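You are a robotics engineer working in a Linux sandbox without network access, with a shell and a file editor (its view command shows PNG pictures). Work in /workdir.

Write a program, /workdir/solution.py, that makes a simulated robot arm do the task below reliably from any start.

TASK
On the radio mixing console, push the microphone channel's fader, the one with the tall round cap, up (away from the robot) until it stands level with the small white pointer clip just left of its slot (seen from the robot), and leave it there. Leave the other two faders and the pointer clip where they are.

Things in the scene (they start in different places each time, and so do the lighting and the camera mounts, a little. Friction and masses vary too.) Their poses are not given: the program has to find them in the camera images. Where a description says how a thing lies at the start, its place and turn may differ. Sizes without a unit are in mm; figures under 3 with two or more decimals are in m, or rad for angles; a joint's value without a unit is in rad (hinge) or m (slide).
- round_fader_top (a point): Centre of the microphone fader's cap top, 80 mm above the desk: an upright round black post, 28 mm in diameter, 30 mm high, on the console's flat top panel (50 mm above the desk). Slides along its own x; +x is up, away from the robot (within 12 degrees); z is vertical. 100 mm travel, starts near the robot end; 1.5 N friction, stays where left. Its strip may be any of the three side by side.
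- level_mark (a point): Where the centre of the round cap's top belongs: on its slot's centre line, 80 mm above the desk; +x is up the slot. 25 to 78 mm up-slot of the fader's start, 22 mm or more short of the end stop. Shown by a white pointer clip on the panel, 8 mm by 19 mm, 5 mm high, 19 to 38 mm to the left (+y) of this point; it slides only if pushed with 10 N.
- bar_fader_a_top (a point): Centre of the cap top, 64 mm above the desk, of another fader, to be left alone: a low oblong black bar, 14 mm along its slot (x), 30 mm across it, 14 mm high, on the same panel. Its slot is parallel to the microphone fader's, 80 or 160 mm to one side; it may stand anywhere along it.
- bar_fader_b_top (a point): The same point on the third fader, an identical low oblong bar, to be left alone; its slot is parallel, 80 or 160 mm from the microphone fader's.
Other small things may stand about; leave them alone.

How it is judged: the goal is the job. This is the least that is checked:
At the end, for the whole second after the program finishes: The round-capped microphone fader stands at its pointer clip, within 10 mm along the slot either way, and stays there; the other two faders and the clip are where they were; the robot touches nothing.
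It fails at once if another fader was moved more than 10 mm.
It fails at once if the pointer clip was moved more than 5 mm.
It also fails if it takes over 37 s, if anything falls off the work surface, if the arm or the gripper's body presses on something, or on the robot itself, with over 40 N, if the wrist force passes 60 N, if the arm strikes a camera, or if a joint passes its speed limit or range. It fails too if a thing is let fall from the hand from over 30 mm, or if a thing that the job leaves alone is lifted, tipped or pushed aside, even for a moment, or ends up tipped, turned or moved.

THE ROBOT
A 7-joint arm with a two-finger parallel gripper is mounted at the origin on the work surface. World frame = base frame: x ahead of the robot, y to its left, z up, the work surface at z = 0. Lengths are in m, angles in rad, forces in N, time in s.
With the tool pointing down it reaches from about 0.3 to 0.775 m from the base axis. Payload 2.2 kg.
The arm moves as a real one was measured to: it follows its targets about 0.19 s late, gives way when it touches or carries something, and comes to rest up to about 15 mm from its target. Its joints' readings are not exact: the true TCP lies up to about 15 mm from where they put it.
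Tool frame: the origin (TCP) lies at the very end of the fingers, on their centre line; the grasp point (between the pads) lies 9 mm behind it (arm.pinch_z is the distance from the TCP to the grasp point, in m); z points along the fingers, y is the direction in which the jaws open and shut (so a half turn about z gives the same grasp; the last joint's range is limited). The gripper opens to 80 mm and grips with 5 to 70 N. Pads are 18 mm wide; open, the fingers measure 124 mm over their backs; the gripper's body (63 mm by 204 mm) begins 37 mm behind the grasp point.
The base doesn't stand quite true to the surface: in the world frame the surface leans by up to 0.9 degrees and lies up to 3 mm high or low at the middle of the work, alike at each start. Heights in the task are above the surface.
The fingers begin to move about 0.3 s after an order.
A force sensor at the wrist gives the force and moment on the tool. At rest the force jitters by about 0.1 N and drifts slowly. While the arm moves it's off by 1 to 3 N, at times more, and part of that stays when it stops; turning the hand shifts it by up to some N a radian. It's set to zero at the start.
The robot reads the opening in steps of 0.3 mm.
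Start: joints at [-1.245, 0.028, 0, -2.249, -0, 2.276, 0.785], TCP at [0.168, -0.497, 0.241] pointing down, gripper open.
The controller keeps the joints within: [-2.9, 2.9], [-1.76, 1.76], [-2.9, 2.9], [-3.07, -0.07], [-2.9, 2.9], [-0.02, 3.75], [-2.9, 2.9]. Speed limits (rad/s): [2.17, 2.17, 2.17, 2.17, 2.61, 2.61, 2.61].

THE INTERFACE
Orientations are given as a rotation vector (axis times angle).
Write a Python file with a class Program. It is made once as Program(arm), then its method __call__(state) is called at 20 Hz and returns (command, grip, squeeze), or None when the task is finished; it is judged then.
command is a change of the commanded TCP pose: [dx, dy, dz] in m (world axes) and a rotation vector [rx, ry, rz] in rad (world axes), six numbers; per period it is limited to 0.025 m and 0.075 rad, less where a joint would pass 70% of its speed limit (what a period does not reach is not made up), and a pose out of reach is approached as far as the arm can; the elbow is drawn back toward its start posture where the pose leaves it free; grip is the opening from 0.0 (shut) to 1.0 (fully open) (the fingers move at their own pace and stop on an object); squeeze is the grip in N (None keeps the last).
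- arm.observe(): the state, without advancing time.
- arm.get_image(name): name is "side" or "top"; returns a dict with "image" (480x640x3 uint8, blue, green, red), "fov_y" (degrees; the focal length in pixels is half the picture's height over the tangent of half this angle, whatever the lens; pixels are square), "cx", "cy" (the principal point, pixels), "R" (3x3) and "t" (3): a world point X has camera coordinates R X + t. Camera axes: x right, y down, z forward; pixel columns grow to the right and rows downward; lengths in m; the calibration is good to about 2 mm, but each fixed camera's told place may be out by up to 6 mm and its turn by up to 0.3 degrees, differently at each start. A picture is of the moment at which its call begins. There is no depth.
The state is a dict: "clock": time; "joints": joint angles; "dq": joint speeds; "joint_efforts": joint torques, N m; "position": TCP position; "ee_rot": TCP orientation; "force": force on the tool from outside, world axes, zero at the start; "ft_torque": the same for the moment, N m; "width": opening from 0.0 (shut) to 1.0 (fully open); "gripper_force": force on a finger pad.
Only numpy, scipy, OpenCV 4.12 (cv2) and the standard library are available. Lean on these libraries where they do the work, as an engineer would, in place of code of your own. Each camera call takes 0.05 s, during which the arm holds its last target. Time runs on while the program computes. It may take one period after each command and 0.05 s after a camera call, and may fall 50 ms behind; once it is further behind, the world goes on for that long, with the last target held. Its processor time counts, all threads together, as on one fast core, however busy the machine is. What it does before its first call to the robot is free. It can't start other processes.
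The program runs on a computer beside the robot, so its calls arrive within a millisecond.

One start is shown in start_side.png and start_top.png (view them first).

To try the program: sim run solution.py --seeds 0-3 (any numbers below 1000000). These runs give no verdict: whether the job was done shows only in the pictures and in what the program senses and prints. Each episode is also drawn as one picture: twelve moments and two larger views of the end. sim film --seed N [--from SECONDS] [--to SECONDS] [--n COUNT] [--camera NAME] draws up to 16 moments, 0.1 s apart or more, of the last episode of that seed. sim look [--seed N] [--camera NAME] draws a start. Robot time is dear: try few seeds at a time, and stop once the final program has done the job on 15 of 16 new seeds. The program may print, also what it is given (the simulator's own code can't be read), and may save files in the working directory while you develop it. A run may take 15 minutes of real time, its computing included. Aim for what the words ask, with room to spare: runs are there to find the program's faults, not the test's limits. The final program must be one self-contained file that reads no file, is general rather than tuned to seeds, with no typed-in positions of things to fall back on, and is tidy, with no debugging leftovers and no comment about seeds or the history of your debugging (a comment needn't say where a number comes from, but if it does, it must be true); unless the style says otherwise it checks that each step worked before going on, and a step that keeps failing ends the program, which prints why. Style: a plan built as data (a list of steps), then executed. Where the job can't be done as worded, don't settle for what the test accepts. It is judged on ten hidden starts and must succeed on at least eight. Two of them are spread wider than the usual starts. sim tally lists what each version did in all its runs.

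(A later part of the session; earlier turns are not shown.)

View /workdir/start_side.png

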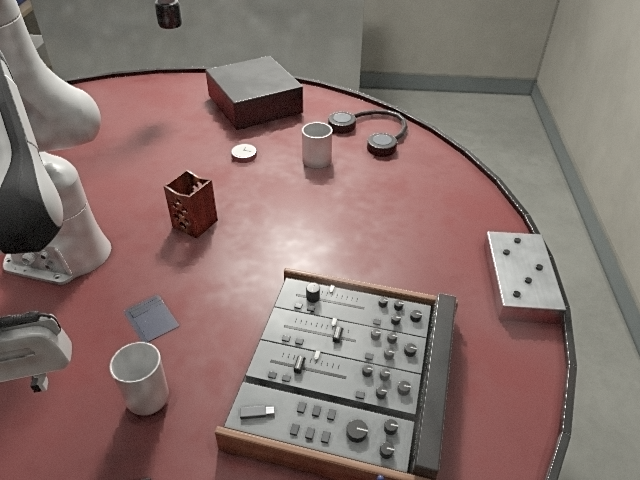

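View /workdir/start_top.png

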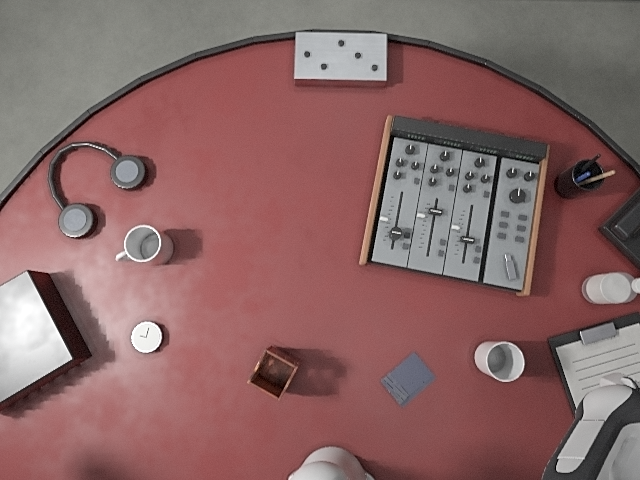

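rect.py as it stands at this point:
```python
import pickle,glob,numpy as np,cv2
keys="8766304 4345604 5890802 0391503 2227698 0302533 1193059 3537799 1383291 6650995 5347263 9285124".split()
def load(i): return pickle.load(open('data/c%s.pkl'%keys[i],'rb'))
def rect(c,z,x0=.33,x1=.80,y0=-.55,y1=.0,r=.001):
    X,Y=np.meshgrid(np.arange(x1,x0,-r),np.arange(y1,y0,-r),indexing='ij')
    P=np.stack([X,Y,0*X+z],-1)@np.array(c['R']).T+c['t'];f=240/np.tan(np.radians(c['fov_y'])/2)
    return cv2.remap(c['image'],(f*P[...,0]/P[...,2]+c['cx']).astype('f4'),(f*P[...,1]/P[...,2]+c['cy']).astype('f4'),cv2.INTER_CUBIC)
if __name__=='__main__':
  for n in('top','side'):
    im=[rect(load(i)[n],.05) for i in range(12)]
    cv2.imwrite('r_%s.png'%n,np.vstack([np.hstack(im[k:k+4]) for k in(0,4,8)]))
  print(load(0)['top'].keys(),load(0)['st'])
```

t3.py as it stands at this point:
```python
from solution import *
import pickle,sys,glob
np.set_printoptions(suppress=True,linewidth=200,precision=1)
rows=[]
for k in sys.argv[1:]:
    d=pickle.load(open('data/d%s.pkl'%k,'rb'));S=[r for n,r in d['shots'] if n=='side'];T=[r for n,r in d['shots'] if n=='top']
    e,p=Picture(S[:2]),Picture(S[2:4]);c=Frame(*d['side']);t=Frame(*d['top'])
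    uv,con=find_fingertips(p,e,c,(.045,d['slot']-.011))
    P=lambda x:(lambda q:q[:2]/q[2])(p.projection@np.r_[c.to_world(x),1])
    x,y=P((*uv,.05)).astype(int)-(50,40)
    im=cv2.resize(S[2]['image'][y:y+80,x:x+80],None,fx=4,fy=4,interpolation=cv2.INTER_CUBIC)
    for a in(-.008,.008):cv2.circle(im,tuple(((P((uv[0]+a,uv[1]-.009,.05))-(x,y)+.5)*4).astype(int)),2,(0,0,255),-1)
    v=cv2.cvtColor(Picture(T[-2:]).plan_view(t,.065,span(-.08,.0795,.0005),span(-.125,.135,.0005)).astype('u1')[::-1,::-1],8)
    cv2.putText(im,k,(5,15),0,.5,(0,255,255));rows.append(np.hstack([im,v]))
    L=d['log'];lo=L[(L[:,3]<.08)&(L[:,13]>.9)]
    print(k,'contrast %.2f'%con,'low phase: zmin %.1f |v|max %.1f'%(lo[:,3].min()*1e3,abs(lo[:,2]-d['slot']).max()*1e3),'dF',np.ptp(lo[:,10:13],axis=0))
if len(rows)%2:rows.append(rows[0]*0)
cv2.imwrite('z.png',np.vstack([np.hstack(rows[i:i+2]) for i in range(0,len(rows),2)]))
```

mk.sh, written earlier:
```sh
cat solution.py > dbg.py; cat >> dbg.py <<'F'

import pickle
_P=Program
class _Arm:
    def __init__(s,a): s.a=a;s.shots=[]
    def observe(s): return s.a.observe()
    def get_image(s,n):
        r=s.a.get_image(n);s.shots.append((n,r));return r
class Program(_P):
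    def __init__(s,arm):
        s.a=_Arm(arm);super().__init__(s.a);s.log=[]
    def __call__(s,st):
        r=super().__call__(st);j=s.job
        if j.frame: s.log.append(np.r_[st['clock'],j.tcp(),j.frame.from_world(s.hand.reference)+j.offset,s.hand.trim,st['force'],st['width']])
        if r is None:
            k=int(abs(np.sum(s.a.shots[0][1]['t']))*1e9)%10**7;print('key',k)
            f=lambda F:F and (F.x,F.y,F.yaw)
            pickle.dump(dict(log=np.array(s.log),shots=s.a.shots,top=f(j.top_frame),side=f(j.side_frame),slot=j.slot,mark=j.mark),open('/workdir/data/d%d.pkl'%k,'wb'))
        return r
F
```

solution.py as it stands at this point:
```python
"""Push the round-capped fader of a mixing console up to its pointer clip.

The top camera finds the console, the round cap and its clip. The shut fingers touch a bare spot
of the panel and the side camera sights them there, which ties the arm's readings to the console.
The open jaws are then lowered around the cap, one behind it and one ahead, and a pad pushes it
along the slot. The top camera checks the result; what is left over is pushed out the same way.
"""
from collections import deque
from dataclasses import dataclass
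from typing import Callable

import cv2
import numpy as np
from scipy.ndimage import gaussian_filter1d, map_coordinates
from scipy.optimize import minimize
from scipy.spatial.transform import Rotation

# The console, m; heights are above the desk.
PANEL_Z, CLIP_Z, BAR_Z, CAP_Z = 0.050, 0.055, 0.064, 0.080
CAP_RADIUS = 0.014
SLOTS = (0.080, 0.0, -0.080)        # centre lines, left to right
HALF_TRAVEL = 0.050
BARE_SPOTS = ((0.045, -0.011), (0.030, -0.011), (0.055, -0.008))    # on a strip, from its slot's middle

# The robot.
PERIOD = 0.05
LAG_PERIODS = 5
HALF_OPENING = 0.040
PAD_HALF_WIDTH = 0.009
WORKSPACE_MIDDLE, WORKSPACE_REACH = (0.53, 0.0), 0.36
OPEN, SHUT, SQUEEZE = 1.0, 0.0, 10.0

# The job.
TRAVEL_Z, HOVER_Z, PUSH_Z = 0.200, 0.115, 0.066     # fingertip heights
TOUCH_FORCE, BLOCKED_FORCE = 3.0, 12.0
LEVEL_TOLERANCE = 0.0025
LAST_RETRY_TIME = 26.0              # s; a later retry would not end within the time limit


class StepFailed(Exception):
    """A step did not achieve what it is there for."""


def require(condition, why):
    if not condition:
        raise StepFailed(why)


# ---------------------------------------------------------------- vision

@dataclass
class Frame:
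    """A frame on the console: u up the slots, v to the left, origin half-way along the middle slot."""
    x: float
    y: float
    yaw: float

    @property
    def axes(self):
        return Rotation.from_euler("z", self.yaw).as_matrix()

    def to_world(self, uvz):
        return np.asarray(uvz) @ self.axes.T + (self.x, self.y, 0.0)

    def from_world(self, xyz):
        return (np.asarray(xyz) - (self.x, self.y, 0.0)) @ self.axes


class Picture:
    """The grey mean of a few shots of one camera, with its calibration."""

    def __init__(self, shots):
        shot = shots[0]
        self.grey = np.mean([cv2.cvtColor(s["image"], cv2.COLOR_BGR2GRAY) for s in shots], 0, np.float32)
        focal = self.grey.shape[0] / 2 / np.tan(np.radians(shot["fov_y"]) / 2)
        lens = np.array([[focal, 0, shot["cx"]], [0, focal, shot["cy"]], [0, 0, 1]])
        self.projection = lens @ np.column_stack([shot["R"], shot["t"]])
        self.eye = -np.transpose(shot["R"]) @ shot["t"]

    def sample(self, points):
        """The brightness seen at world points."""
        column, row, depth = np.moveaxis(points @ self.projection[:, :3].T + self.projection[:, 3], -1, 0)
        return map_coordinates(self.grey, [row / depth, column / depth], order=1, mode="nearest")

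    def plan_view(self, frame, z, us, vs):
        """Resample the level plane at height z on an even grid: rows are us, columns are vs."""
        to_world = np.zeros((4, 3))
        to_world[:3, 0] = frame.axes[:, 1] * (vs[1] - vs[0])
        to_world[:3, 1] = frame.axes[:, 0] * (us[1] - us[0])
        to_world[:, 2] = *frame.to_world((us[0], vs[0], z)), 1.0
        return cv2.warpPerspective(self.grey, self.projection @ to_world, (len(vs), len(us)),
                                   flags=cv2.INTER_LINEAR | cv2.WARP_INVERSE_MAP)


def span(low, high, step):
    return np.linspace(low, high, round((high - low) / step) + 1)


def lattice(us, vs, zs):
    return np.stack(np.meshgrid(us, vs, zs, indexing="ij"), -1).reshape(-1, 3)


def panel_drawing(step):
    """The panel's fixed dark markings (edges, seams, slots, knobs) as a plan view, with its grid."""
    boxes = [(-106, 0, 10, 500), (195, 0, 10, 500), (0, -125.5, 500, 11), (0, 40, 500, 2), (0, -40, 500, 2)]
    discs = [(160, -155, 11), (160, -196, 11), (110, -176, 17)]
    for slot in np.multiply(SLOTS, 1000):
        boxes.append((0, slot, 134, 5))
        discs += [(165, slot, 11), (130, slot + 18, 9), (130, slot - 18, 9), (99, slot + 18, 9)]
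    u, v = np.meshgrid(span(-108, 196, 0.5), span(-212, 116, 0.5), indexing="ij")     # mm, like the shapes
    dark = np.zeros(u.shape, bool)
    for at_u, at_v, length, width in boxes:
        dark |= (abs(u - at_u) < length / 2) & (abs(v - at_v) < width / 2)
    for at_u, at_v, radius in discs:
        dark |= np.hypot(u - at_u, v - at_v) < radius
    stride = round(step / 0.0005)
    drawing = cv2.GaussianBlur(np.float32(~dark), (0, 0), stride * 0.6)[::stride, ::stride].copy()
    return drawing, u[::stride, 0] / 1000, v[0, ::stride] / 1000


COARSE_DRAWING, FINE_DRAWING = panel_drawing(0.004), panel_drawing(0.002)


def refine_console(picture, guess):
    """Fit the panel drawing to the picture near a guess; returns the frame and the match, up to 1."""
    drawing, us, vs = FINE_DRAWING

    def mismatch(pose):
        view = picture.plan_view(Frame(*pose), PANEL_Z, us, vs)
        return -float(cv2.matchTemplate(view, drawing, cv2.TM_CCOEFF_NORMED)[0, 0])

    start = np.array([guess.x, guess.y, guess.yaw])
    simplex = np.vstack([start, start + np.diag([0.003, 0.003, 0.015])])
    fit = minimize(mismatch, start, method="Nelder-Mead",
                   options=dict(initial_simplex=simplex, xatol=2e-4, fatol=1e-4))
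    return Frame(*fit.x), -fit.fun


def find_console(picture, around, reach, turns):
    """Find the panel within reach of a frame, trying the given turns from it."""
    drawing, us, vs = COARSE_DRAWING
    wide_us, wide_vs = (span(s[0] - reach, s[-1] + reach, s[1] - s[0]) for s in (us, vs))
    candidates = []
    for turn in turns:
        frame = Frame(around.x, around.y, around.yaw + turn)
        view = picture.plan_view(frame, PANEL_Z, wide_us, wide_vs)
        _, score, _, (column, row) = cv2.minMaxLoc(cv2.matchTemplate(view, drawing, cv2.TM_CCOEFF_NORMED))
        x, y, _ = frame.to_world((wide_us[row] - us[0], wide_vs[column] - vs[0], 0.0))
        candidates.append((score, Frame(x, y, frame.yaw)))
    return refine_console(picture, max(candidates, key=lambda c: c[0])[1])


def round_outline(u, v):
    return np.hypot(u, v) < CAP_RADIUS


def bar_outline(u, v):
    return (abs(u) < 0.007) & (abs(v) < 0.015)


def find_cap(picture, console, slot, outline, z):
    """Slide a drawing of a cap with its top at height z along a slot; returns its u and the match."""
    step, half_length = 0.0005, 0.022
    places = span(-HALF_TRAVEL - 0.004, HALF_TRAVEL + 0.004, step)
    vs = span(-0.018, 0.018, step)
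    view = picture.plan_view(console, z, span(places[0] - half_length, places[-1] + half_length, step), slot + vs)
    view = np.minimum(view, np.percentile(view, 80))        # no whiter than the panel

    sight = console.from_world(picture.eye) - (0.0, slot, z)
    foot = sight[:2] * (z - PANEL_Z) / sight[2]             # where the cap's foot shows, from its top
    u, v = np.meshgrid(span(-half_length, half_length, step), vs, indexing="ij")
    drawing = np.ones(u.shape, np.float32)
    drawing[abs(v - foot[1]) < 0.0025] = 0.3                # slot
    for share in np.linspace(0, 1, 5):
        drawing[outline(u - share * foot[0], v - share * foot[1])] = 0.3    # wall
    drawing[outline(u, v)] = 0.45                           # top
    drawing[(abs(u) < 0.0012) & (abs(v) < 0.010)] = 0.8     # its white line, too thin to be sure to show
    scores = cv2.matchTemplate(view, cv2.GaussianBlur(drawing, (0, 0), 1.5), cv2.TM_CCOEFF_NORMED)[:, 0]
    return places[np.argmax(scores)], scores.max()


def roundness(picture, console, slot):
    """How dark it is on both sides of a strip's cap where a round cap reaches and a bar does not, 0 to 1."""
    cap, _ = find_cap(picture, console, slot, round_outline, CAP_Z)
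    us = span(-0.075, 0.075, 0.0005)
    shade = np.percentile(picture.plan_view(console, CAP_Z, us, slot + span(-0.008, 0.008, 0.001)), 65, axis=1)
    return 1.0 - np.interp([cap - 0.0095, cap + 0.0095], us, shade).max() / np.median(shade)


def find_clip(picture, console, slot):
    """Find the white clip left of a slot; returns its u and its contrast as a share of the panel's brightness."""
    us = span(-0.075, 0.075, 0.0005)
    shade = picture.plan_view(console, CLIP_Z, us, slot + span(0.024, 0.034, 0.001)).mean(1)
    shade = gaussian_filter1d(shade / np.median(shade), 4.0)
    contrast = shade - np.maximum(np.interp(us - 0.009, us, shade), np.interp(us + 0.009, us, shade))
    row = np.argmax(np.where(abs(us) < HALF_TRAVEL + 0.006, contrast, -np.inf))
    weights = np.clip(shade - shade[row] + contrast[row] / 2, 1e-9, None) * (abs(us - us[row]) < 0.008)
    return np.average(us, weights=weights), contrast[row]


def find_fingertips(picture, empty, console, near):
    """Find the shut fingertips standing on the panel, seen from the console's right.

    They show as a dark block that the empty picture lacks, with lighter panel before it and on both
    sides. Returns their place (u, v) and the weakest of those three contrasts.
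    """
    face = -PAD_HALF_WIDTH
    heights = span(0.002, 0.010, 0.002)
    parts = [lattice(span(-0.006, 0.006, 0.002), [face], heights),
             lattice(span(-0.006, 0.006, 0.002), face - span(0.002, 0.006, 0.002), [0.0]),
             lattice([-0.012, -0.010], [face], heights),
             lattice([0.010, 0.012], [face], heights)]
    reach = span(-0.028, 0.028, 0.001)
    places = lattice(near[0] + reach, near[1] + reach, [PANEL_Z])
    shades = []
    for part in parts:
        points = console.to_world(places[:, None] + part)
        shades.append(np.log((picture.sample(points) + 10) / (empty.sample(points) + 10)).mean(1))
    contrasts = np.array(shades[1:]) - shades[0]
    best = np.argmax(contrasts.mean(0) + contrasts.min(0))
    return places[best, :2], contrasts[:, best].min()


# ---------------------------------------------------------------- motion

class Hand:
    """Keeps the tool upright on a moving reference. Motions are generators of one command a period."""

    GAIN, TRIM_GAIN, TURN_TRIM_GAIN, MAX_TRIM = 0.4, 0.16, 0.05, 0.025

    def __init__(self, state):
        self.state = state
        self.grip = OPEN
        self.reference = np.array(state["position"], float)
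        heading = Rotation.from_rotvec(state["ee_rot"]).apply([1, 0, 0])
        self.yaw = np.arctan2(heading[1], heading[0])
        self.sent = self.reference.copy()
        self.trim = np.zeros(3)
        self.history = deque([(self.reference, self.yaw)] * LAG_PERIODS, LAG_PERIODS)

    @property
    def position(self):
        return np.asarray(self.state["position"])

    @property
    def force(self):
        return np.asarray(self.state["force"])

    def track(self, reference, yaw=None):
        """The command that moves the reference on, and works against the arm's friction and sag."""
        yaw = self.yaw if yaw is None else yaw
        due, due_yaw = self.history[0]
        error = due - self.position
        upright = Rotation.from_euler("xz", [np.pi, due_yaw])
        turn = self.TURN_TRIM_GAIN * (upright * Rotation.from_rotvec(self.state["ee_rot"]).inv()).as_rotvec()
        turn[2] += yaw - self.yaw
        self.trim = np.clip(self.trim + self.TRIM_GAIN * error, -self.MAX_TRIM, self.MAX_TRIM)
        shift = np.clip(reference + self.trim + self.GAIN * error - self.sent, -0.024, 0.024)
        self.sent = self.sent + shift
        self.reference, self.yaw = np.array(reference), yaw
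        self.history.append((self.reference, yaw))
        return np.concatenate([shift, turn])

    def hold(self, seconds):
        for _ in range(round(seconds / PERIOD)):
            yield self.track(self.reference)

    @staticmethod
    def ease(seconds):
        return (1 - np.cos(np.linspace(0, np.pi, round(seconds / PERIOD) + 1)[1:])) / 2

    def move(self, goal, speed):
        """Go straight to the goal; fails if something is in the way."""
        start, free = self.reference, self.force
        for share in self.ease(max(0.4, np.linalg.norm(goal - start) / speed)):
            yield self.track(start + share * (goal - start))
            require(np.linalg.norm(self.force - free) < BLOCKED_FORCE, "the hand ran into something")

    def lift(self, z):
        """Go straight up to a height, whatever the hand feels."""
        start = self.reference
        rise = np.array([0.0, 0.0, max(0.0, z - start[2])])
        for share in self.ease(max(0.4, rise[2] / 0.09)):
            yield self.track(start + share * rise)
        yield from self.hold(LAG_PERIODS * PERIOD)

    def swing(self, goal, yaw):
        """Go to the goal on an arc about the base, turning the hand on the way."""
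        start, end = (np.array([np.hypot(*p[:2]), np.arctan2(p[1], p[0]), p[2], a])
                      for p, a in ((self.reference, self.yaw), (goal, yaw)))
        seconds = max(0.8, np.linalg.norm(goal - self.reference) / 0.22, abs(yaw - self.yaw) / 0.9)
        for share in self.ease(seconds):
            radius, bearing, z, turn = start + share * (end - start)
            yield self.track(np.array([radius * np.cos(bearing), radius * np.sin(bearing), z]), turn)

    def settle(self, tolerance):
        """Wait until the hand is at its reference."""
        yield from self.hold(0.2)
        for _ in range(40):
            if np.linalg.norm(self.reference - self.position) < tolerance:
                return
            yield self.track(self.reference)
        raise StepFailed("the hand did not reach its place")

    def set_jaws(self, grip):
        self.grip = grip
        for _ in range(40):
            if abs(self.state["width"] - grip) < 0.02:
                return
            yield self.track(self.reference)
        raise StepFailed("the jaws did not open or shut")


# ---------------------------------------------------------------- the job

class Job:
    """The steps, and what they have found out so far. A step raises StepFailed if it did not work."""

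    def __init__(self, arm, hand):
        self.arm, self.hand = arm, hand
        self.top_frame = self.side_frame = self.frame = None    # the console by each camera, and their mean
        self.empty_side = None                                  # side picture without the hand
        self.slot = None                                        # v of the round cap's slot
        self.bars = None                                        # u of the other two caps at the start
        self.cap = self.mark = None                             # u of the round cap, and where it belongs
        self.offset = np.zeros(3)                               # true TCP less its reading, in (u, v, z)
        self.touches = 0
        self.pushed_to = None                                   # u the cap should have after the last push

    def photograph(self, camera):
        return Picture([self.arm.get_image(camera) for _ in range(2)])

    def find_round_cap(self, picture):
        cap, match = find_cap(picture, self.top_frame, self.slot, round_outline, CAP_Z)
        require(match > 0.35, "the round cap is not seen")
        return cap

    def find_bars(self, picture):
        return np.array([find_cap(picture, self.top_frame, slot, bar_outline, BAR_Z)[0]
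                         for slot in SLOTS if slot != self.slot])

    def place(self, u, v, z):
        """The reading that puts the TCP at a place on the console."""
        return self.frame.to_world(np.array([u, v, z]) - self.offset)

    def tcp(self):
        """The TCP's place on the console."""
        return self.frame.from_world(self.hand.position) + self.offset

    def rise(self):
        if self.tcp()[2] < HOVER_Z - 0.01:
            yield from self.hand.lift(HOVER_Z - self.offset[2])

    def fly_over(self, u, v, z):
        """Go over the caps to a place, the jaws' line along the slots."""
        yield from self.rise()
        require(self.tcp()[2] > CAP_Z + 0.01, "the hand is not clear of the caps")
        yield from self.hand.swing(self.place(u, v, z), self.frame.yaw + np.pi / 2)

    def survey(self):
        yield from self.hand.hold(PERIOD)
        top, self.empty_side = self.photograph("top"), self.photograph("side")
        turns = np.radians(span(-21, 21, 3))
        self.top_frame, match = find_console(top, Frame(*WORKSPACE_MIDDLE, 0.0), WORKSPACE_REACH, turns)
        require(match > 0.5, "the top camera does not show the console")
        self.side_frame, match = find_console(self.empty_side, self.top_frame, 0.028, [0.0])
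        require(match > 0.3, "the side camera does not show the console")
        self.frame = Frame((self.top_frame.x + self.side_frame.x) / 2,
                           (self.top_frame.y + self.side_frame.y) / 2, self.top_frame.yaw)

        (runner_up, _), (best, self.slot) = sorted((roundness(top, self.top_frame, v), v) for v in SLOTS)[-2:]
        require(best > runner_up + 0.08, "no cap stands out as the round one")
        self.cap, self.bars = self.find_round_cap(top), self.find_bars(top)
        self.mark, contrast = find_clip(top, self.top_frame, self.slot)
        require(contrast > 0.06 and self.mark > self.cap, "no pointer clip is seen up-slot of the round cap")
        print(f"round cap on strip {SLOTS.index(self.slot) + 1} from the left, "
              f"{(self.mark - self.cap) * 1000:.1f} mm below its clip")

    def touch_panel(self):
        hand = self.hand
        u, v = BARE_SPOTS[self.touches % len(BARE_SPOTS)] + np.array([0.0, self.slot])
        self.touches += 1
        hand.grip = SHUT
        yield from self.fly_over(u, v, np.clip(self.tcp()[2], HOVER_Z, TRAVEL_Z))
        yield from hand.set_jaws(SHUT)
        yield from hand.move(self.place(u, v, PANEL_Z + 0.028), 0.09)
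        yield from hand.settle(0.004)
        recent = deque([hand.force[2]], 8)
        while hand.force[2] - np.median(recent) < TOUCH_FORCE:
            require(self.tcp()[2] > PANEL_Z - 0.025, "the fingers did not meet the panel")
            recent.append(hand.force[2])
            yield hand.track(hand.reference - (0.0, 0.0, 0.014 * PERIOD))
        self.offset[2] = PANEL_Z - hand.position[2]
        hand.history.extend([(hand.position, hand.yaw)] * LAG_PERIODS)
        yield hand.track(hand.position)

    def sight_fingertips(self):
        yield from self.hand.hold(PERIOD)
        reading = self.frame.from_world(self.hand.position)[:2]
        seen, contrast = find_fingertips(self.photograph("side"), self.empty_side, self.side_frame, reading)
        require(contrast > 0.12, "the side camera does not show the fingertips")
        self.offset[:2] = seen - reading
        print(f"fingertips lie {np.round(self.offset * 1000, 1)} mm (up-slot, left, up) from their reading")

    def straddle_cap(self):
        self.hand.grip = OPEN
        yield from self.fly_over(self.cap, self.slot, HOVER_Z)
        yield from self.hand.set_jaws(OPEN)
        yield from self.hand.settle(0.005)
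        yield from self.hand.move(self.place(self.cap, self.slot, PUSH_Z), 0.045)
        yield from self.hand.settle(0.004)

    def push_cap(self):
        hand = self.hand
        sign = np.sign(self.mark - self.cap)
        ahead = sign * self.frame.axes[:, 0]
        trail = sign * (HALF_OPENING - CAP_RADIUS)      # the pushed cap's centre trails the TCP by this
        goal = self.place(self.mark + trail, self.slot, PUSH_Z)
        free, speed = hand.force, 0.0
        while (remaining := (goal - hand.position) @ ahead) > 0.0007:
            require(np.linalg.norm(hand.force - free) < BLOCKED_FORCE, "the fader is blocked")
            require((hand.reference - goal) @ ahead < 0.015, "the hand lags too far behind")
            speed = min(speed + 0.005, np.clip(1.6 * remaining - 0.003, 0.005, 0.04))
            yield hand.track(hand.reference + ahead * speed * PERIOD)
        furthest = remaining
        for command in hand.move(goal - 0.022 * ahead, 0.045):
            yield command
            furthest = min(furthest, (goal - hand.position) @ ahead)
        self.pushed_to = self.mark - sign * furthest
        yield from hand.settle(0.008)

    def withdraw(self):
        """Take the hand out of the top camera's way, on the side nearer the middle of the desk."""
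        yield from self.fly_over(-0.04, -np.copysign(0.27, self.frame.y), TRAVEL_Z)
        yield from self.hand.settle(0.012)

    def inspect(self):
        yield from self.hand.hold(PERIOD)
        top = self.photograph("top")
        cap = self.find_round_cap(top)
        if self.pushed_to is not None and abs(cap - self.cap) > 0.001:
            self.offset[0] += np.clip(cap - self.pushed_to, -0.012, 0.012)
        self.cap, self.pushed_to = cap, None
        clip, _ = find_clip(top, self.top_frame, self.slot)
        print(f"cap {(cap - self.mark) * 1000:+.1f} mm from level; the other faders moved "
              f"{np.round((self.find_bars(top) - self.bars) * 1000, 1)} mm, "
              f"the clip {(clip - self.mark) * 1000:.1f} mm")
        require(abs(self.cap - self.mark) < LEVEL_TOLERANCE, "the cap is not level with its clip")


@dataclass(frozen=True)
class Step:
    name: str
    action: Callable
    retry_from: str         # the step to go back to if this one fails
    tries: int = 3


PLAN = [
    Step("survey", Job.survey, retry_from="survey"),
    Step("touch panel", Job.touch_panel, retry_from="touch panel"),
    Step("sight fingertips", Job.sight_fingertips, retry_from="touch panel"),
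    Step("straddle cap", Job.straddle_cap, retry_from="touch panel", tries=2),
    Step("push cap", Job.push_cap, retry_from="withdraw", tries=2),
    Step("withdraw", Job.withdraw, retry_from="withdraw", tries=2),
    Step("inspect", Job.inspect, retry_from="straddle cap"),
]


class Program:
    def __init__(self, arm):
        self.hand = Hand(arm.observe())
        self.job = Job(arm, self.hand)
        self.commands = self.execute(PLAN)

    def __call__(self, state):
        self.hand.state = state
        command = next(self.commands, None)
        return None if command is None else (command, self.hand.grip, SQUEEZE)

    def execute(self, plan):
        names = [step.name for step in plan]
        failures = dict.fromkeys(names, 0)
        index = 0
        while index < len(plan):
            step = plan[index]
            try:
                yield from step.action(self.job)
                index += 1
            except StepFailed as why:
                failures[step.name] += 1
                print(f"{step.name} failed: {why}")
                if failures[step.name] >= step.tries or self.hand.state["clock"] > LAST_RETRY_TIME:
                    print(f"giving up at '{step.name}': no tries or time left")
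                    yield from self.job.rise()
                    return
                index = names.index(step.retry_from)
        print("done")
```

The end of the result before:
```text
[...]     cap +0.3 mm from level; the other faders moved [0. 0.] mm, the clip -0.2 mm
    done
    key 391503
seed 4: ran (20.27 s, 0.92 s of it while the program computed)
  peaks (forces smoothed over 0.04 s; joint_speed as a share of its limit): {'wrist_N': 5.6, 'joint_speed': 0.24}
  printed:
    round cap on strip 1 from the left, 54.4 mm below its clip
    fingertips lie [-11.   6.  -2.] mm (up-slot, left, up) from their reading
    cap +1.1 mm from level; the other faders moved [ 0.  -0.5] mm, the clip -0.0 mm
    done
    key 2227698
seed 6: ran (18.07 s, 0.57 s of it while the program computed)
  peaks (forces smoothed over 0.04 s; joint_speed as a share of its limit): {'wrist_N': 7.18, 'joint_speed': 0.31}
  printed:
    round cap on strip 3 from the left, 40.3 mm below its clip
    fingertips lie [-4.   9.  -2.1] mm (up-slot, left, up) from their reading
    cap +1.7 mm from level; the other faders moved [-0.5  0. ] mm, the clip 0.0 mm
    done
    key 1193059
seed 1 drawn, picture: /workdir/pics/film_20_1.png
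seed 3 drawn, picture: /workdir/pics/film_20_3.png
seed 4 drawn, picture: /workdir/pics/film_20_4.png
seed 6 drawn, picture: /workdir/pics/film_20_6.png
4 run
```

```bash
cd /workdir; python3 - <<'E'
s=open('solution.py').read()
def R(a,b):
    global s
    assert s.count(a)==1,a
    s=s.replace(a,b)
a=s.index("def roundness(");b=s.index("def find_clip(")
s=s[:a]+'''def roundness(picture, console, slot):
    """Evidence that a strip's cap is the round one: it fits that drawing better, and is dark where no bar reaches."""
    cap, round_match = find_cap(picture, console, slot, round_outline, CAP_Z)
    _, bar_match = find_cap(picture, console, slot, bar_outline, BAR_Z)
    us = span(-0.075, 0.075, 0.0005)
    shade = np.percentile(picture.plan_view(console, CAP_Z, us, slot + span(-0.008, 0.008, 0.001)), 65, axis=1)
    darkness = 1.0 - np.interp([cap - 0.0095, cap + 0.0095], us, shade).max() / np.median(shade)
    return round_match - bar_match + darkness


'''+s[b:]
R("runner_up + 0.08","runner_up + 0.1")
R('Job.straddle_cap, retry_from="touch panel"','Job.straddle_cap, retry_from="withdraw"')
R("(0.030, -0.011), (0.055, -0.008)","(0.037, -0.014), (0.053, -0.008)")
open('solution.py','w').write(s)
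E
python3 -c "
from solution import *
from rect import load
for i in range(12):
    d=load(i);p=Picture([d['top']]);c,s=find_console(p,Frame(.53,0,0),.36,np.radians(span(-21,21,3)))
    print(i,[round(float(roundness(p,c,v)),2) for v in SLOTS])
"; sh mk.sh; python3 t3.py 4345604 391503 2227698 1193059
sed 's/self.offset\[:2\] = seen - reading/self.offset[:2] = seen - reading + (0.008, 0.006)/' dbg.py > inj1.py
sed 's/self.offset\[:2\] = seen - reading/self.offset[:2] = seen - reading + (-0.008, -0.006)/' dbg.py > inj2.py
sim run inj1.py --seeds 7; sim run inj2.py --seeds 9
```

View /workdir/z.png

```text
0 [-0.14, 0.6, -0.1]
1 [0.04, 0.65, 0.03]
2 [-0.14, 0.68, -0.11]
3 [-0.16, -0.12, 0.54]
4 [0.66, -0.17, -0.17]
5 [-0.05, -0.01, 0.71]
6 [0.13, 0.13, 0.5]
7 [-0.19, -0.17, 0.61]
8 [0.64, -0.09, -0.11]
9 [0.0, 0.01, 0.6]
10 [-0.1, 0.58, -0.11]
11 [0.03, 0.73, -0.02]
4345604 contrast 0.57 low phase: zmin 61.6 |v|max 1.0 dF [2.5 1.4 2.4]
391503 contrast 1.23 low phase: zmin 61.6 |v|max 1.1 dF [2.3 2.1 3.1]
2227698 contrast 0.39 low phase: zmin 62.1 |v|max 2.5 dF [2.8 2.3 2.9]
1193059 contrast 0.94 low phase: zmin 61.3 |v|max 0.6 dF [2.8 1.4 3.3]
seed 7: ran (26.12 s, 0.53 s of it while the program computed)
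  peaks (forces smoothed over 0.04 s; joint_speed as a share of its limit): {'wrist_N': 4.96, 'joint_speed': 0.29}
  printed:
    round cap on strip 3 from the left, 64.7 mm below its clip
    fingertips lie [ 1.  14.  -2.2] mm (up-slot, left, up) from their reading
    cap -7.2 mm from level; the other faders moved [0. 0.] mm, the clip 0.2 mm
    inspect failed: the cap is not level with its clip
    cap +0.3 mm from level; the other faders moved [0. 0.] mm, the clip 0.2 mm
    done
    key 3537799
seed 7 drawn, picture: /workdir/pics/film_21_7.png
1 run
seed 9: ran (27.97 s, 0.57 s of it while the program computed)
  peaks (forces smoothed over 0.04 s; joint_speed as a share of its limit): {'wrist_N': 5.74, 'joint_speed': 0.34}
  printed:
    round cap on strip 3 from the left, 63.8 mm below its clip
    fingertips lie [-7.   6.  -3.4] mm (up-slot, left, up) from their reading
    cap +6.7 mm from level; the other faders moved [ 0.  -0.5] mm, the clip -0.1 mm
    inspect failed: the cap is not level with its clip
    cap -0.3 mm from level; the other faders moved [ 0.  -0.5] mm, the clip -0.1 mm
    done
    key 6650995
seed 9 drawn, picture: /workdir/pics/film_22_9.png
1 run
```

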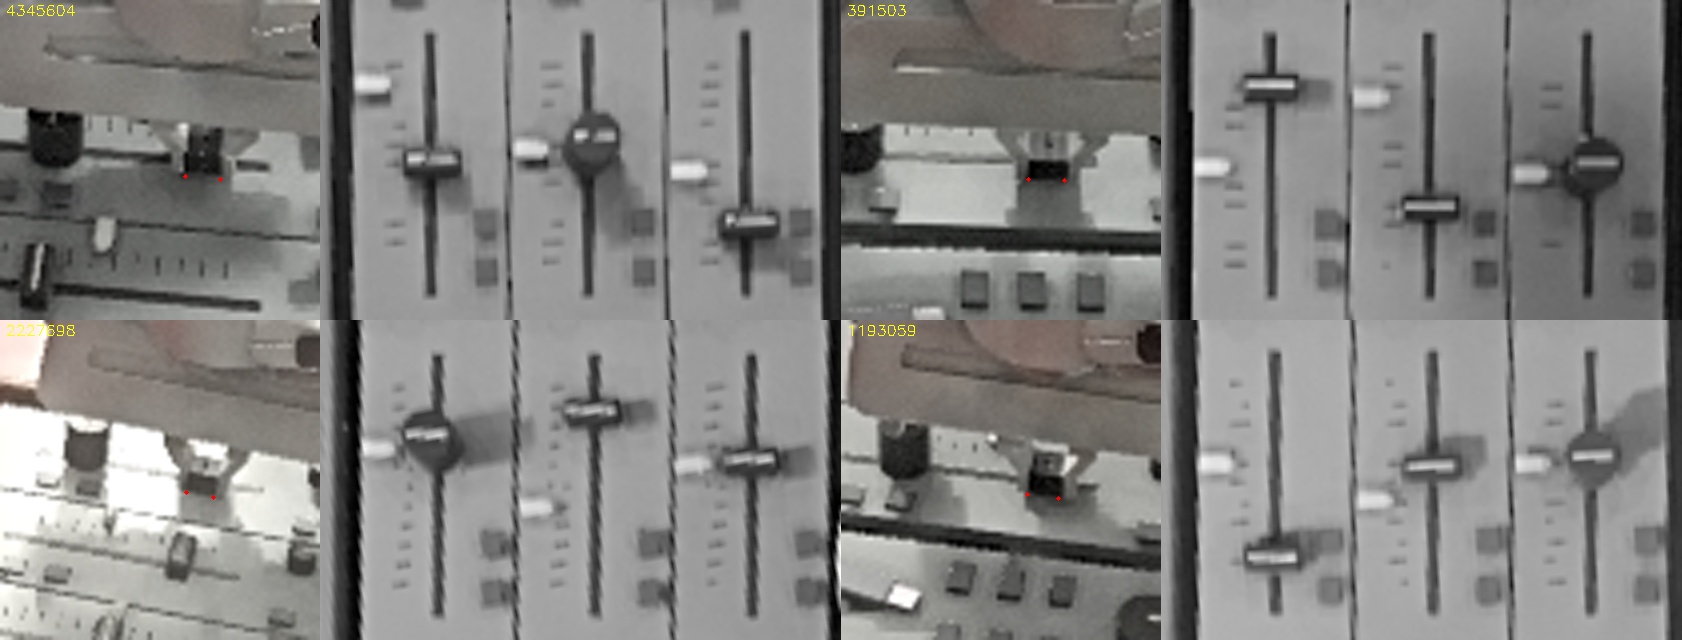

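```bash
cd /workdir; sed -n '215,470p' solution.py; sim run solution.py --seeds 100-107
```

```text
    reach = span(-0.028, 0.028, 0.001)
    places = lattice(near[0] + reach, near[1] + reach, [PANEL_Z])
    shades = []
    for part in parts:
        points = console.to_world(places[:, None] + part)
        shades.append(np.log((picture.sample(points) + 10) / (empty.sample(points) + 10)).mean(1))
    contrasts = np.array(shades[1:]) - shades[0]
    best = np.argmax(contrasts.mean(0) + contrasts.min(0))
    return places[best, :2], contrasts[:, best].min()


# ---------------------------------------------------------------- motion

class Hand:
    """Keeps the tool upright on a moving reference. Motions are generators of one command a period."""

    GAIN, TRIM_GAIN, TURN_TRIM_GAIN, MAX_TRIM = 0.4, 0.16, 0.05, 0.025

    def __init__(self, state):
        self.state = state
        self.grip = OPEN
        self.reference = np.array(state["position"], float)
        heading = Rotation.from_rotvec(state["ee_rot"]).apply([1, 0, 0])
        self.yaw = np.arctan2(heading[1], heading[0])
        self.sent = self.reference.copy()
        self.trim = np.zeros(3)
        self.history = deque([(self.reference, self.yaw)] * LAG_PERIODS, LAG_PERIODS)

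    @property
    def position(self):
        return np.asarray(self.state["position"])

    @property
    def force(self):
        return np.asarray(self.state["force"])

    def track(self, reference, yaw=None):
        """The command that moves the reference on, and works against the arm's friction and sag."""
        yaw = self.yaw if yaw is None else yaw
        due, due_yaw = self.history[0]
        error = due - self.position
        upright = Rotation.from_euler("xz", [np.pi, due_yaw])
        turn = self.TURN_TRIM_GAIN * (upright * Rotation.from_rotvec(self.state["ee_rot"]).inv()).as_rotvec()
        turn[2] += yaw - self.yaw
        self.trim = np.clip(self.trim + self.TRIM_GAIN * error, -self.MAX_TRIM, self.MAX_TRIM)
        shift = np.clip(reference + self.trim + self.GAIN * error - self.sent, -0.024, 0.024)
        self.sent = self.sent + shift
        self.reference, self.yaw = np.array(reference), yaw
        self.history.append((self.reference, yaw))
        return np.concatenate([shift, turn])

    def hold(self, seconds):
        for _ in range(round(seconds / PERIOD)):
            yield self.track(self.reference)

    @staticmethod
    def ease(seconds):
        return (1 - np.cos(np.linspace(0, np.pi, round(seconds / PERIOD) + 1)[1:])) / 2

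    def move(self, goal, speed):
        """Go straight to the goal; fails if something is in the way."""
        start, free = self.reference, self.force
        for share in self.ease(max(0.4, np.linalg.norm(goal - start) / speed)):
            yield self.track(start + share * (goal - start))
            require(np.linalg.norm(self.force - free) < BLOCKED_FORCE, "the hand ran into something")

    def lift(self, z):
        """Go straight up to a height, whatever the hand feels."""
        start = self.reference
        rise = np.array([0.0, 0.0, max(0.0, z - start[2])])
        for share in self.ease(max(0.4, rise[2] / 0.09)):
            yield self.track(start + share * rise)
        yield from self.hold(LAG_PERIODS * PERIOD)

    def swing(self, goal, yaw):
        """Go to the goal on an arc about the base, turning the hand on the way."""
        start, end = (np.array([np.hypot(*p[:2]), np.arctan2(p[1], p[0]), p[2], a])
                      for p, a in ((self.reference, self.yaw), (goal, yaw)))
        seconds = max(0.8, np.linalg.norm(goal - self.reference) / 0.22, abs(yaw - self.yaw) / 0.9)
        for share in self.ease(seconds):
            radius, bearing, z, turn = start + share * (end - start)
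            yield self.track(np.array([radius * np.cos(bearing), radius * np.sin(bearing), z]), turn)

    def settle(self, tolerance):
        """Wait until the hand is at its reference."""
        yield from self.hold(0.2)
        for _ in range(40):
            if np.linalg.norm(self.reference - self.position) < tolerance:
                return
            yield self.track(self.reference)
        raise StepFailed("the hand did not reach its place")

    def set_jaws(self, grip):
        self.grip = grip
        for _ in range(40):
            if abs(self.state["width"] - grip) < 0.02:
                return
            yield self.track(self.reference)
        raise StepFailed("the jaws did not open or shut")


# ---------------------------------------------------------------- the job

class Job:
    """The steps, and what they have found out so far. A step raises StepFailed if it did not work."""

    def __init__(self, arm, hand):
        self.arm, self.hand = arm, hand
        self.top_frame = self.side_frame = self.frame = None    # the console by each camera, and their mean
        self.empty_side = None                                  # side picture without the hand
        self.slot = None                                        # v of the round cap's slot
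        self.bars = None                                        # u of the other two caps at the start
        self.cap = self.mark = None                             # u of the round cap, and where it belongs
        self.offset = np.zeros(3)                               # true TCP less its reading, in (u, v, z)
        self.touches = 0
        self.pushed_to = None                                   # u the cap should have after the last push

    def photograph(self, camera):
        return Picture([self.arm.get_image(camera) for _ in range(2)])

    def find_round_cap(self, picture):
        cap, match = find_cap(picture, self.top_frame, self.slot, round_outline, CAP_Z)
        require(match > 0.35, "the round cap is not seen")
        return cap

    def find_bars(self, picture):
        return np.array([find_cap(picture, self.top_frame, slot, bar_outline, BAR_Z)[0]
                         for slot in SLOTS if slot != self.slot])

    def place(self, u, v, z):
        """The reading that puts the TCP at a place on the console."""
        return self.frame.to_world(np.array([u, v, z]) - self.offset)

    def tcp(self):
        """The TCP's place on the console."""
        return self.frame.from_world(self.hand.position) + self.offset

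    def rise(self):
        if self.tcp()[2] < HOVER_Z - 0.01:
            yield from self.hand.lift(HOVER_Z - self.offset[2])

    def fly_over(self, u, v, z):
        """Go over the caps to a place, the jaws' line along the slots."""
        yield from self.rise()
        require(self.tcp()[2] > CAP_Z + 0.01, "the hand is not clear of the caps")
        yield from self.hand.swing(self.place(u, v, z), self.frame.yaw + np.pi / 2)

    def survey(self):
        yield from self.hand.hold(PERIOD)
        top, self.empty_side = self.photograph("top"), self.photograph("side")
        turns = np.radians(span(-21, 21, 3))
        self.top_frame, match = find_console(top, Frame(*WORKSPACE_MIDDLE, 0.0), WORKSPACE_REACH, turns)
        require(match > 0.5, "the top camera does not show the console")
        self.side_frame, match = find_console(self.empty_side, self.top_frame, 0.028, [0.0])
        require(match > 0.3, "the side camera does not show the console")
        self.frame = Frame((self.top_frame.x + self.side_frame.x) / 2,
                           (self.top_frame.y + self.side_frame.y) / 2, self.top_frame.yaw)

        (runner_up, _), (best, self.slot) = sorted((roundness(top, self.top_frame, v), v) for v in SLOTS)[-2:]
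        require(best > runner_up + 0.1, "no cap stands out as the round one")
        self.cap, self.bars = self.find_round_cap(top), self.find_bars(top)
        self.mark, contrast = find_clip(top, self.top_frame, self.slot)
        require(contrast > 0.06 and self.mark > self.cap, "no pointer clip is seen up-slot of the round cap")
        print(f"round cap on strip {SLOTS.index(self.slot) + 1} from the left, "
              f"{(self.mark - self.cap) * 1000:.1f} mm below its clip")

    def touch_panel(self):
        hand = self.hand
        u, v = BARE_SPOTS[self.touches % len(BARE_SPOTS)] + np.array([0.0, self.slot])
        self.touches += 1
        hand.grip = SHUT
        yield from self.fly_over(u, v, np.clip(self.tcp()[2], HOVER_Z, TRAVEL_Z))
        yield from hand.set_jaws(SHUT)
        yield from hand.move(self.place(u, v, PANEL_Z + 0.028), 0.09)
        yield from hand.settle(0.004)
        recent = deque([hand.force[2]], 8)
        while hand.force[2] - np.median(recent) < TOUCH_FORCE:
            require(self.tcp()[2] > PANEL_Z - 0.025, "the fingers did not meet the panel")
            recent.append(hand.force[2])
            yield hand.track(hand.reference - (0.0, 0.0, 0.014 * PERIOD))
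        self.offset[2] = PANEL_Z - hand.position[2]
        hand.history.extend([(hand.position, hand.yaw)] * LAG_PERIODS)
        yield hand.track(hand.position)

    def sight_fingertips(self):
        yield from self.hand.hold(PERIOD)
        reading = self.frame.from_world(self.hand.position)[:2]
        seen, contrast = find_fingertips(self.photograph("side"), self.empty_side, self.side_frame, reading)
        require(contrast > 0.12, "the side camera does not show the fingertips")
        self.offset[:2] = seen - reading
        print(f"fingertips lie {np.round(self.offset * 1000, 1)} mm (up-slot, left, up) from their reading")

    def straddle_cap(self):
        self.hand.grip = OPEN
        yield from self.fly_over(self.cap, self.slot, HOVER_Z)
        yield from self.hand.set_jaws(OPEN)
        yield from self.hand.settle(0.005)
        yield from self.hand.move(self.place(self.cap, self.slot, PUSH_Z), 0.045)
        yield from self.hand.settle(0.004)

    def push_cap(self):
        hand = self.hand
        sign = np.sign(self.mark - self.cap)
        ahead = sign * self.frame.axes[:, 0]
        trail = sign * (HALF_OPENING - CAP_RADIUS)      # the pushed cap's centre trails the TCP by this
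        goal = self.place(self.mark + trail, self.slot, PUSH_Z)
        free, speed = hand.force, 0.0
        while (remaining := (goal - hand.position) @ ahead) > 0.0007:
            require(np.linalg.norm(hand.force - free) < BLOCKED_FORCE, "the fader is blocked")
            require((hand.reference - goal) @ ahead < 0.015, "the hand lags too far behind")
            speed = min(speed + 0.005, np.clip(1.6 * remaining - 0.003, 0.005, 0.04))
            yield hand.track(hand.reference + ahead * speed * PERIOD)
        furthest = remaining
        for command in hand.move(goal - 0.022 * ahead, 0.045):
            yield command
            furthest = min(furthest, (goal - hand.position) @ ahead)
        self.pushed_to = self.mark - sign * furthest
        yield from hand.settle(0.008)

    def withdraw(self):
        """Take the hand out of the top camera's way, on the side nearer the middle of the desk."""
        yield from self.fly_over(-0.04, -np.copysign(0.27, self.frame.y), TRAVEL_Z)
        yield from self.hand.settle(0.012)

    def inspect(self):
        yield from self.hand.hold(PERIOD)
        top = self.photograph("top")
        cap = self.find_round_cap(top)
        if self.pushed_to is not None and abs(cap - self.cap) > 0.001:
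            self.offset[0] += np.clip(cap - self.pushed_to, -0.012, 0.012)
        self.cap, self.pushed_to = cap, None
        clip, _ = find_clip(top, self.top_frame, self.slot)
        print(f"cap {(cap - self.mark) * 1000:+.1f} mm from level; the other faders moved "
              f"{np.round((self.find_bars(top) - self.bars) * 1000, 1)} mm, "
              f"the clip {(clip - self.mark) * 1000:.1f} mm")
        require(abs(self.cap - self.mark) < LEVEL_TOLERANCE, "the cap is not level with its clip")


@dataclass(frozen=True)
class Step:
    name: str
    action: Callable
    retry_from: str         # the step to go back to if this one fails
    tries: int = 3


PLAN = [
    Step("survey", Job.survey, retry_from="survey"),
    Step("touch panel", Job.touch_panel, retry_from="touch panel"),
    Step("sight fingertips", Job.sight_fingertips, retry_from="touch panel"),
    Step("straddle cap", Job.straddle_cap, retry_from="withdraw", tries=2),
    Step("push cap", Job.push_cap, retry_from="withdraw", tries=2),
    Step("withdraw", Job.withdraw, retry_from="withdraw", tries=2),
    Step("inspect", Job.inspect, retry_from="straddle cap"),
]

seed 100: ran (19.02 s, 0.72 s of it while the program computed)
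  peaks (forces smoothed over 0.04 s; joint_speed as a share of its limit): {'wrist_N': 7.48, 'joint_speed': 0.3}
  printed:
    round cap on strip 2 from the left, 44.6 mm below its clip
    fingertips lie [-9.  -4.  -1.4] mm (up-slot, left, up) from their reading
    cap +1.9 mm from level; the other faders moved [0. 0.] mm, the clip -0.1 mm
    done
seed 101: ran (18.18 s, 0.43 s of it while the program computed)
  peaks (forces smoothed over 0.04 s; joint_speed as a share of its limit): {'wrist_N': 5.87, 'joint_speed': 0.28}
  printed:
    round cap on strip 3 from the left, 45.1 mm below its clip
    fingertips lie [-5.   7.  -2.6] mm (up-slot, left, up) from their reading
    cap -0.1 mm from level; the other faders moved [0. 0.] mm, the clip 0.0 mm
    done
seed 102: ran (19.01 s, 0.46 s of it while the program computed)
  peaks (forces smoothed over 0.04 s; joint_speed as a share of its limit): {'wrist_N': 6.69, 'joint_speed': 0.24}
  printed:
    round cap on strip 2 from the left, 56.4 mm below its clip
    fingertips lie [-2.   1.  -1.6] mm (up-slot, left, up) from their reading
    cap -0.9 mm from level; the other faders moved [0. 0.] mm, the clip -0.0 mm
    done
seed 103: ran (18.63 s, 0.43 s of it while the program computed)
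  peaks (forces smoothed over 0.04 s; joint_speed as a share of its limit): {'wrist_N': 4.69, 'joint_speed': 0.3}
  printed:
    round cap on strip 2 from the left, 47.8 mm below its clip
    fingertips lie [-5.  24.  -2.3] mm (up-slot, left, up) from their reading
    cap +0.2 mm from level; the other faders moved [0. 0.] mm, the clip 0.0 mm
    done
seed 104: ran (19.15 s, 0.75 s of it while the program computed)
  peaks (forces smoothed over 0.04 s; joint_speed as a share of its limit): {'wrist_N': 6.95, 'joint_speed': 0.25}
  printed:
    round cap on strip 2 from the left, 61.7 mm below its clip
    fingertips lie [-12.   10.   -1.6] mm (up-slot, left, up) from their reading
    cap +0.3 mm from level; the other faders moved [0. 0.] mm, the clip -0.0 mm
    done
seed 105: ran (18.72 s, 0.42 s of it while the program computed)
  peaks (forces smoothed over 0.04 s; joint_speed as a share of its limit): {'wrist_N': 7.64, 'joint_speed': 0.26}
  printed:
    round cap on strip 2 from the left, 52.7 mm below its clip
    fingertips lie [-4.   9.  -1.5] mm (up-slot, left, up) from their reading
    cap +0.8 mm from level; the other faders moved [0. 0.] mm, the clip 0.1 mm
    done
seed 106: ran (18.79 s, 0.84 s of it while the program computed)
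  peaks (forces smoothed over 0.04 s; joint_speed as a share of its limit): {'wrist_N': 5.23, 'joint_speed': 0.27}
  printed:
    round cap on strip 1 from the left, 57.3 mm below its clip
    fingertips lie [-4.   3.  -2.3] mm (up-slot, left, up) from their reading
    cap -0.3 mm from level; the other faders moved [0. 0.] mm, the clip 0.1 mm
    done
seed 107: ran (18.56 s, 0.36 s of it while the program computed)
  peaks (forces smoothed over 0.04 s; joint_speed as a share of its limit): {'wrist_N': 7.5, 'joint_speed': 0.26}
  printed:
    round cap on strip 1 from the left, 34.5 mm below its clip
    fingertips lie [-10.   -2.   -1.4] mm (up-slot, left, up) from their reading
    cap +0.5 mm from level; the other faders moved [0. 0.] mm, the clip 0.0 mm
    done
seed 100 drawn, picture: /workdir/pics/film_30_100.png
seed 101 drawn, picture: /workdir/pics/film_30_101.png
seed 102 drawn, picture: /workdir/pics/film_30_102.png
seed 103 drawn, picture: /workdir/pics/film_30_103.png
seed 104 drawn, picture: /workdir/pics/film_30_104.png
seed 105 drawn, picture: /workdir/pics/film_30_105.png
seed 106 drawn, picture: /workdir/pics/film_30_106.png
seed 107 drawn, picture: /workdir/pics/film_30_107.png
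8 run
```

```bash
cd /workdir; sim film --seed 103 --from 6.5 --to 14 --n 6 --camera side
```

View /workdir/pics/film_30_103.png

```text
picture: /workdir/pics/part_0_103.png
```

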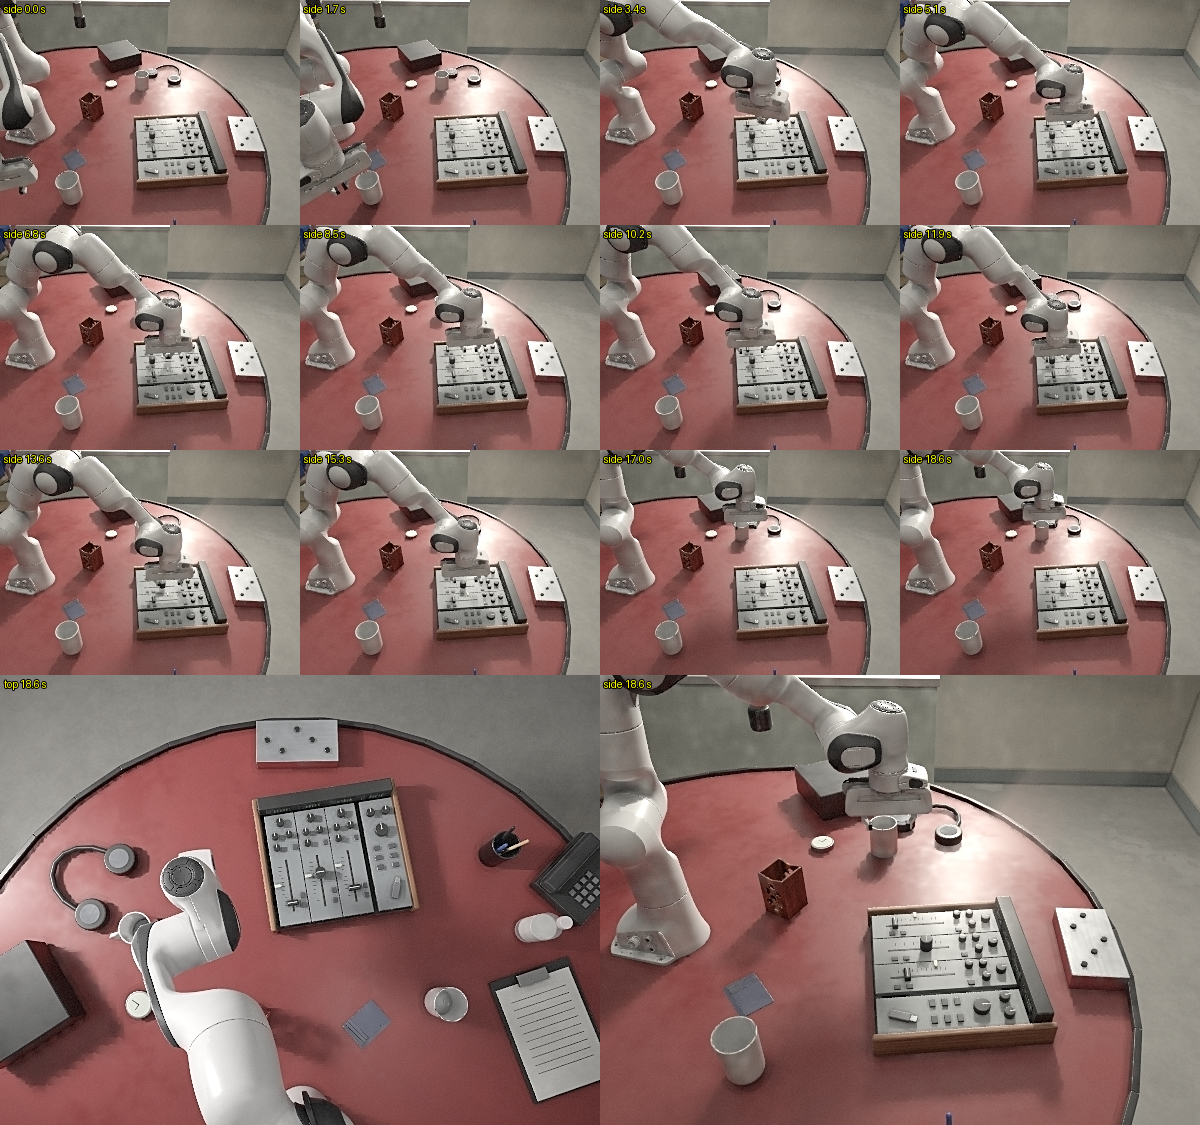

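```bash
cd /workdir; sh mk.sh; sim run dbg.py --seeds 103 | tee o.txt; k=$(awk '/key/{print $2}' o.txt); python3 t3.py $k; python3 -c "
import pickle,numpy as np;d=pickle.load(open('data/d$k.pkl','rb'));print(d['top'],d['side'])"
```

View /workdir/z.png

```text
seed 103: ran (18.63 s, 0.43 s of it while the program computed)
  peaks (forces smoothed over 0.04 s; joint_speed as a share of its limit): {'wrist_N': 4.69, 'joint_speed': 0.3}
  printed:
    round cap on strip 2 from the left, 47.8 mm below its clip
    fingertips lie [-5.  24.  -2.3] mm (up-slot, left, up) from their reading
    cap +0.2 mm from level; the other faders moved [0. 0.] mm, the clip 0.0 mm
    done
    key 5646054
seed 103 drawn, picture: /workdir/pics/film_31_103.png
1 run
5646054 contrast 1.32 low phase: zmin 60.7 |v|max 1.2 dF [2.9 2.  2.9]
(np.float64(0.5786811345015372), np.float64(-0.04421037794247424), np.float64(0.14161145083482657)) (np.float64(0.5715968431281873), np.float64(-0.04497081953175862), np.float64(0.14136302379995533))
```

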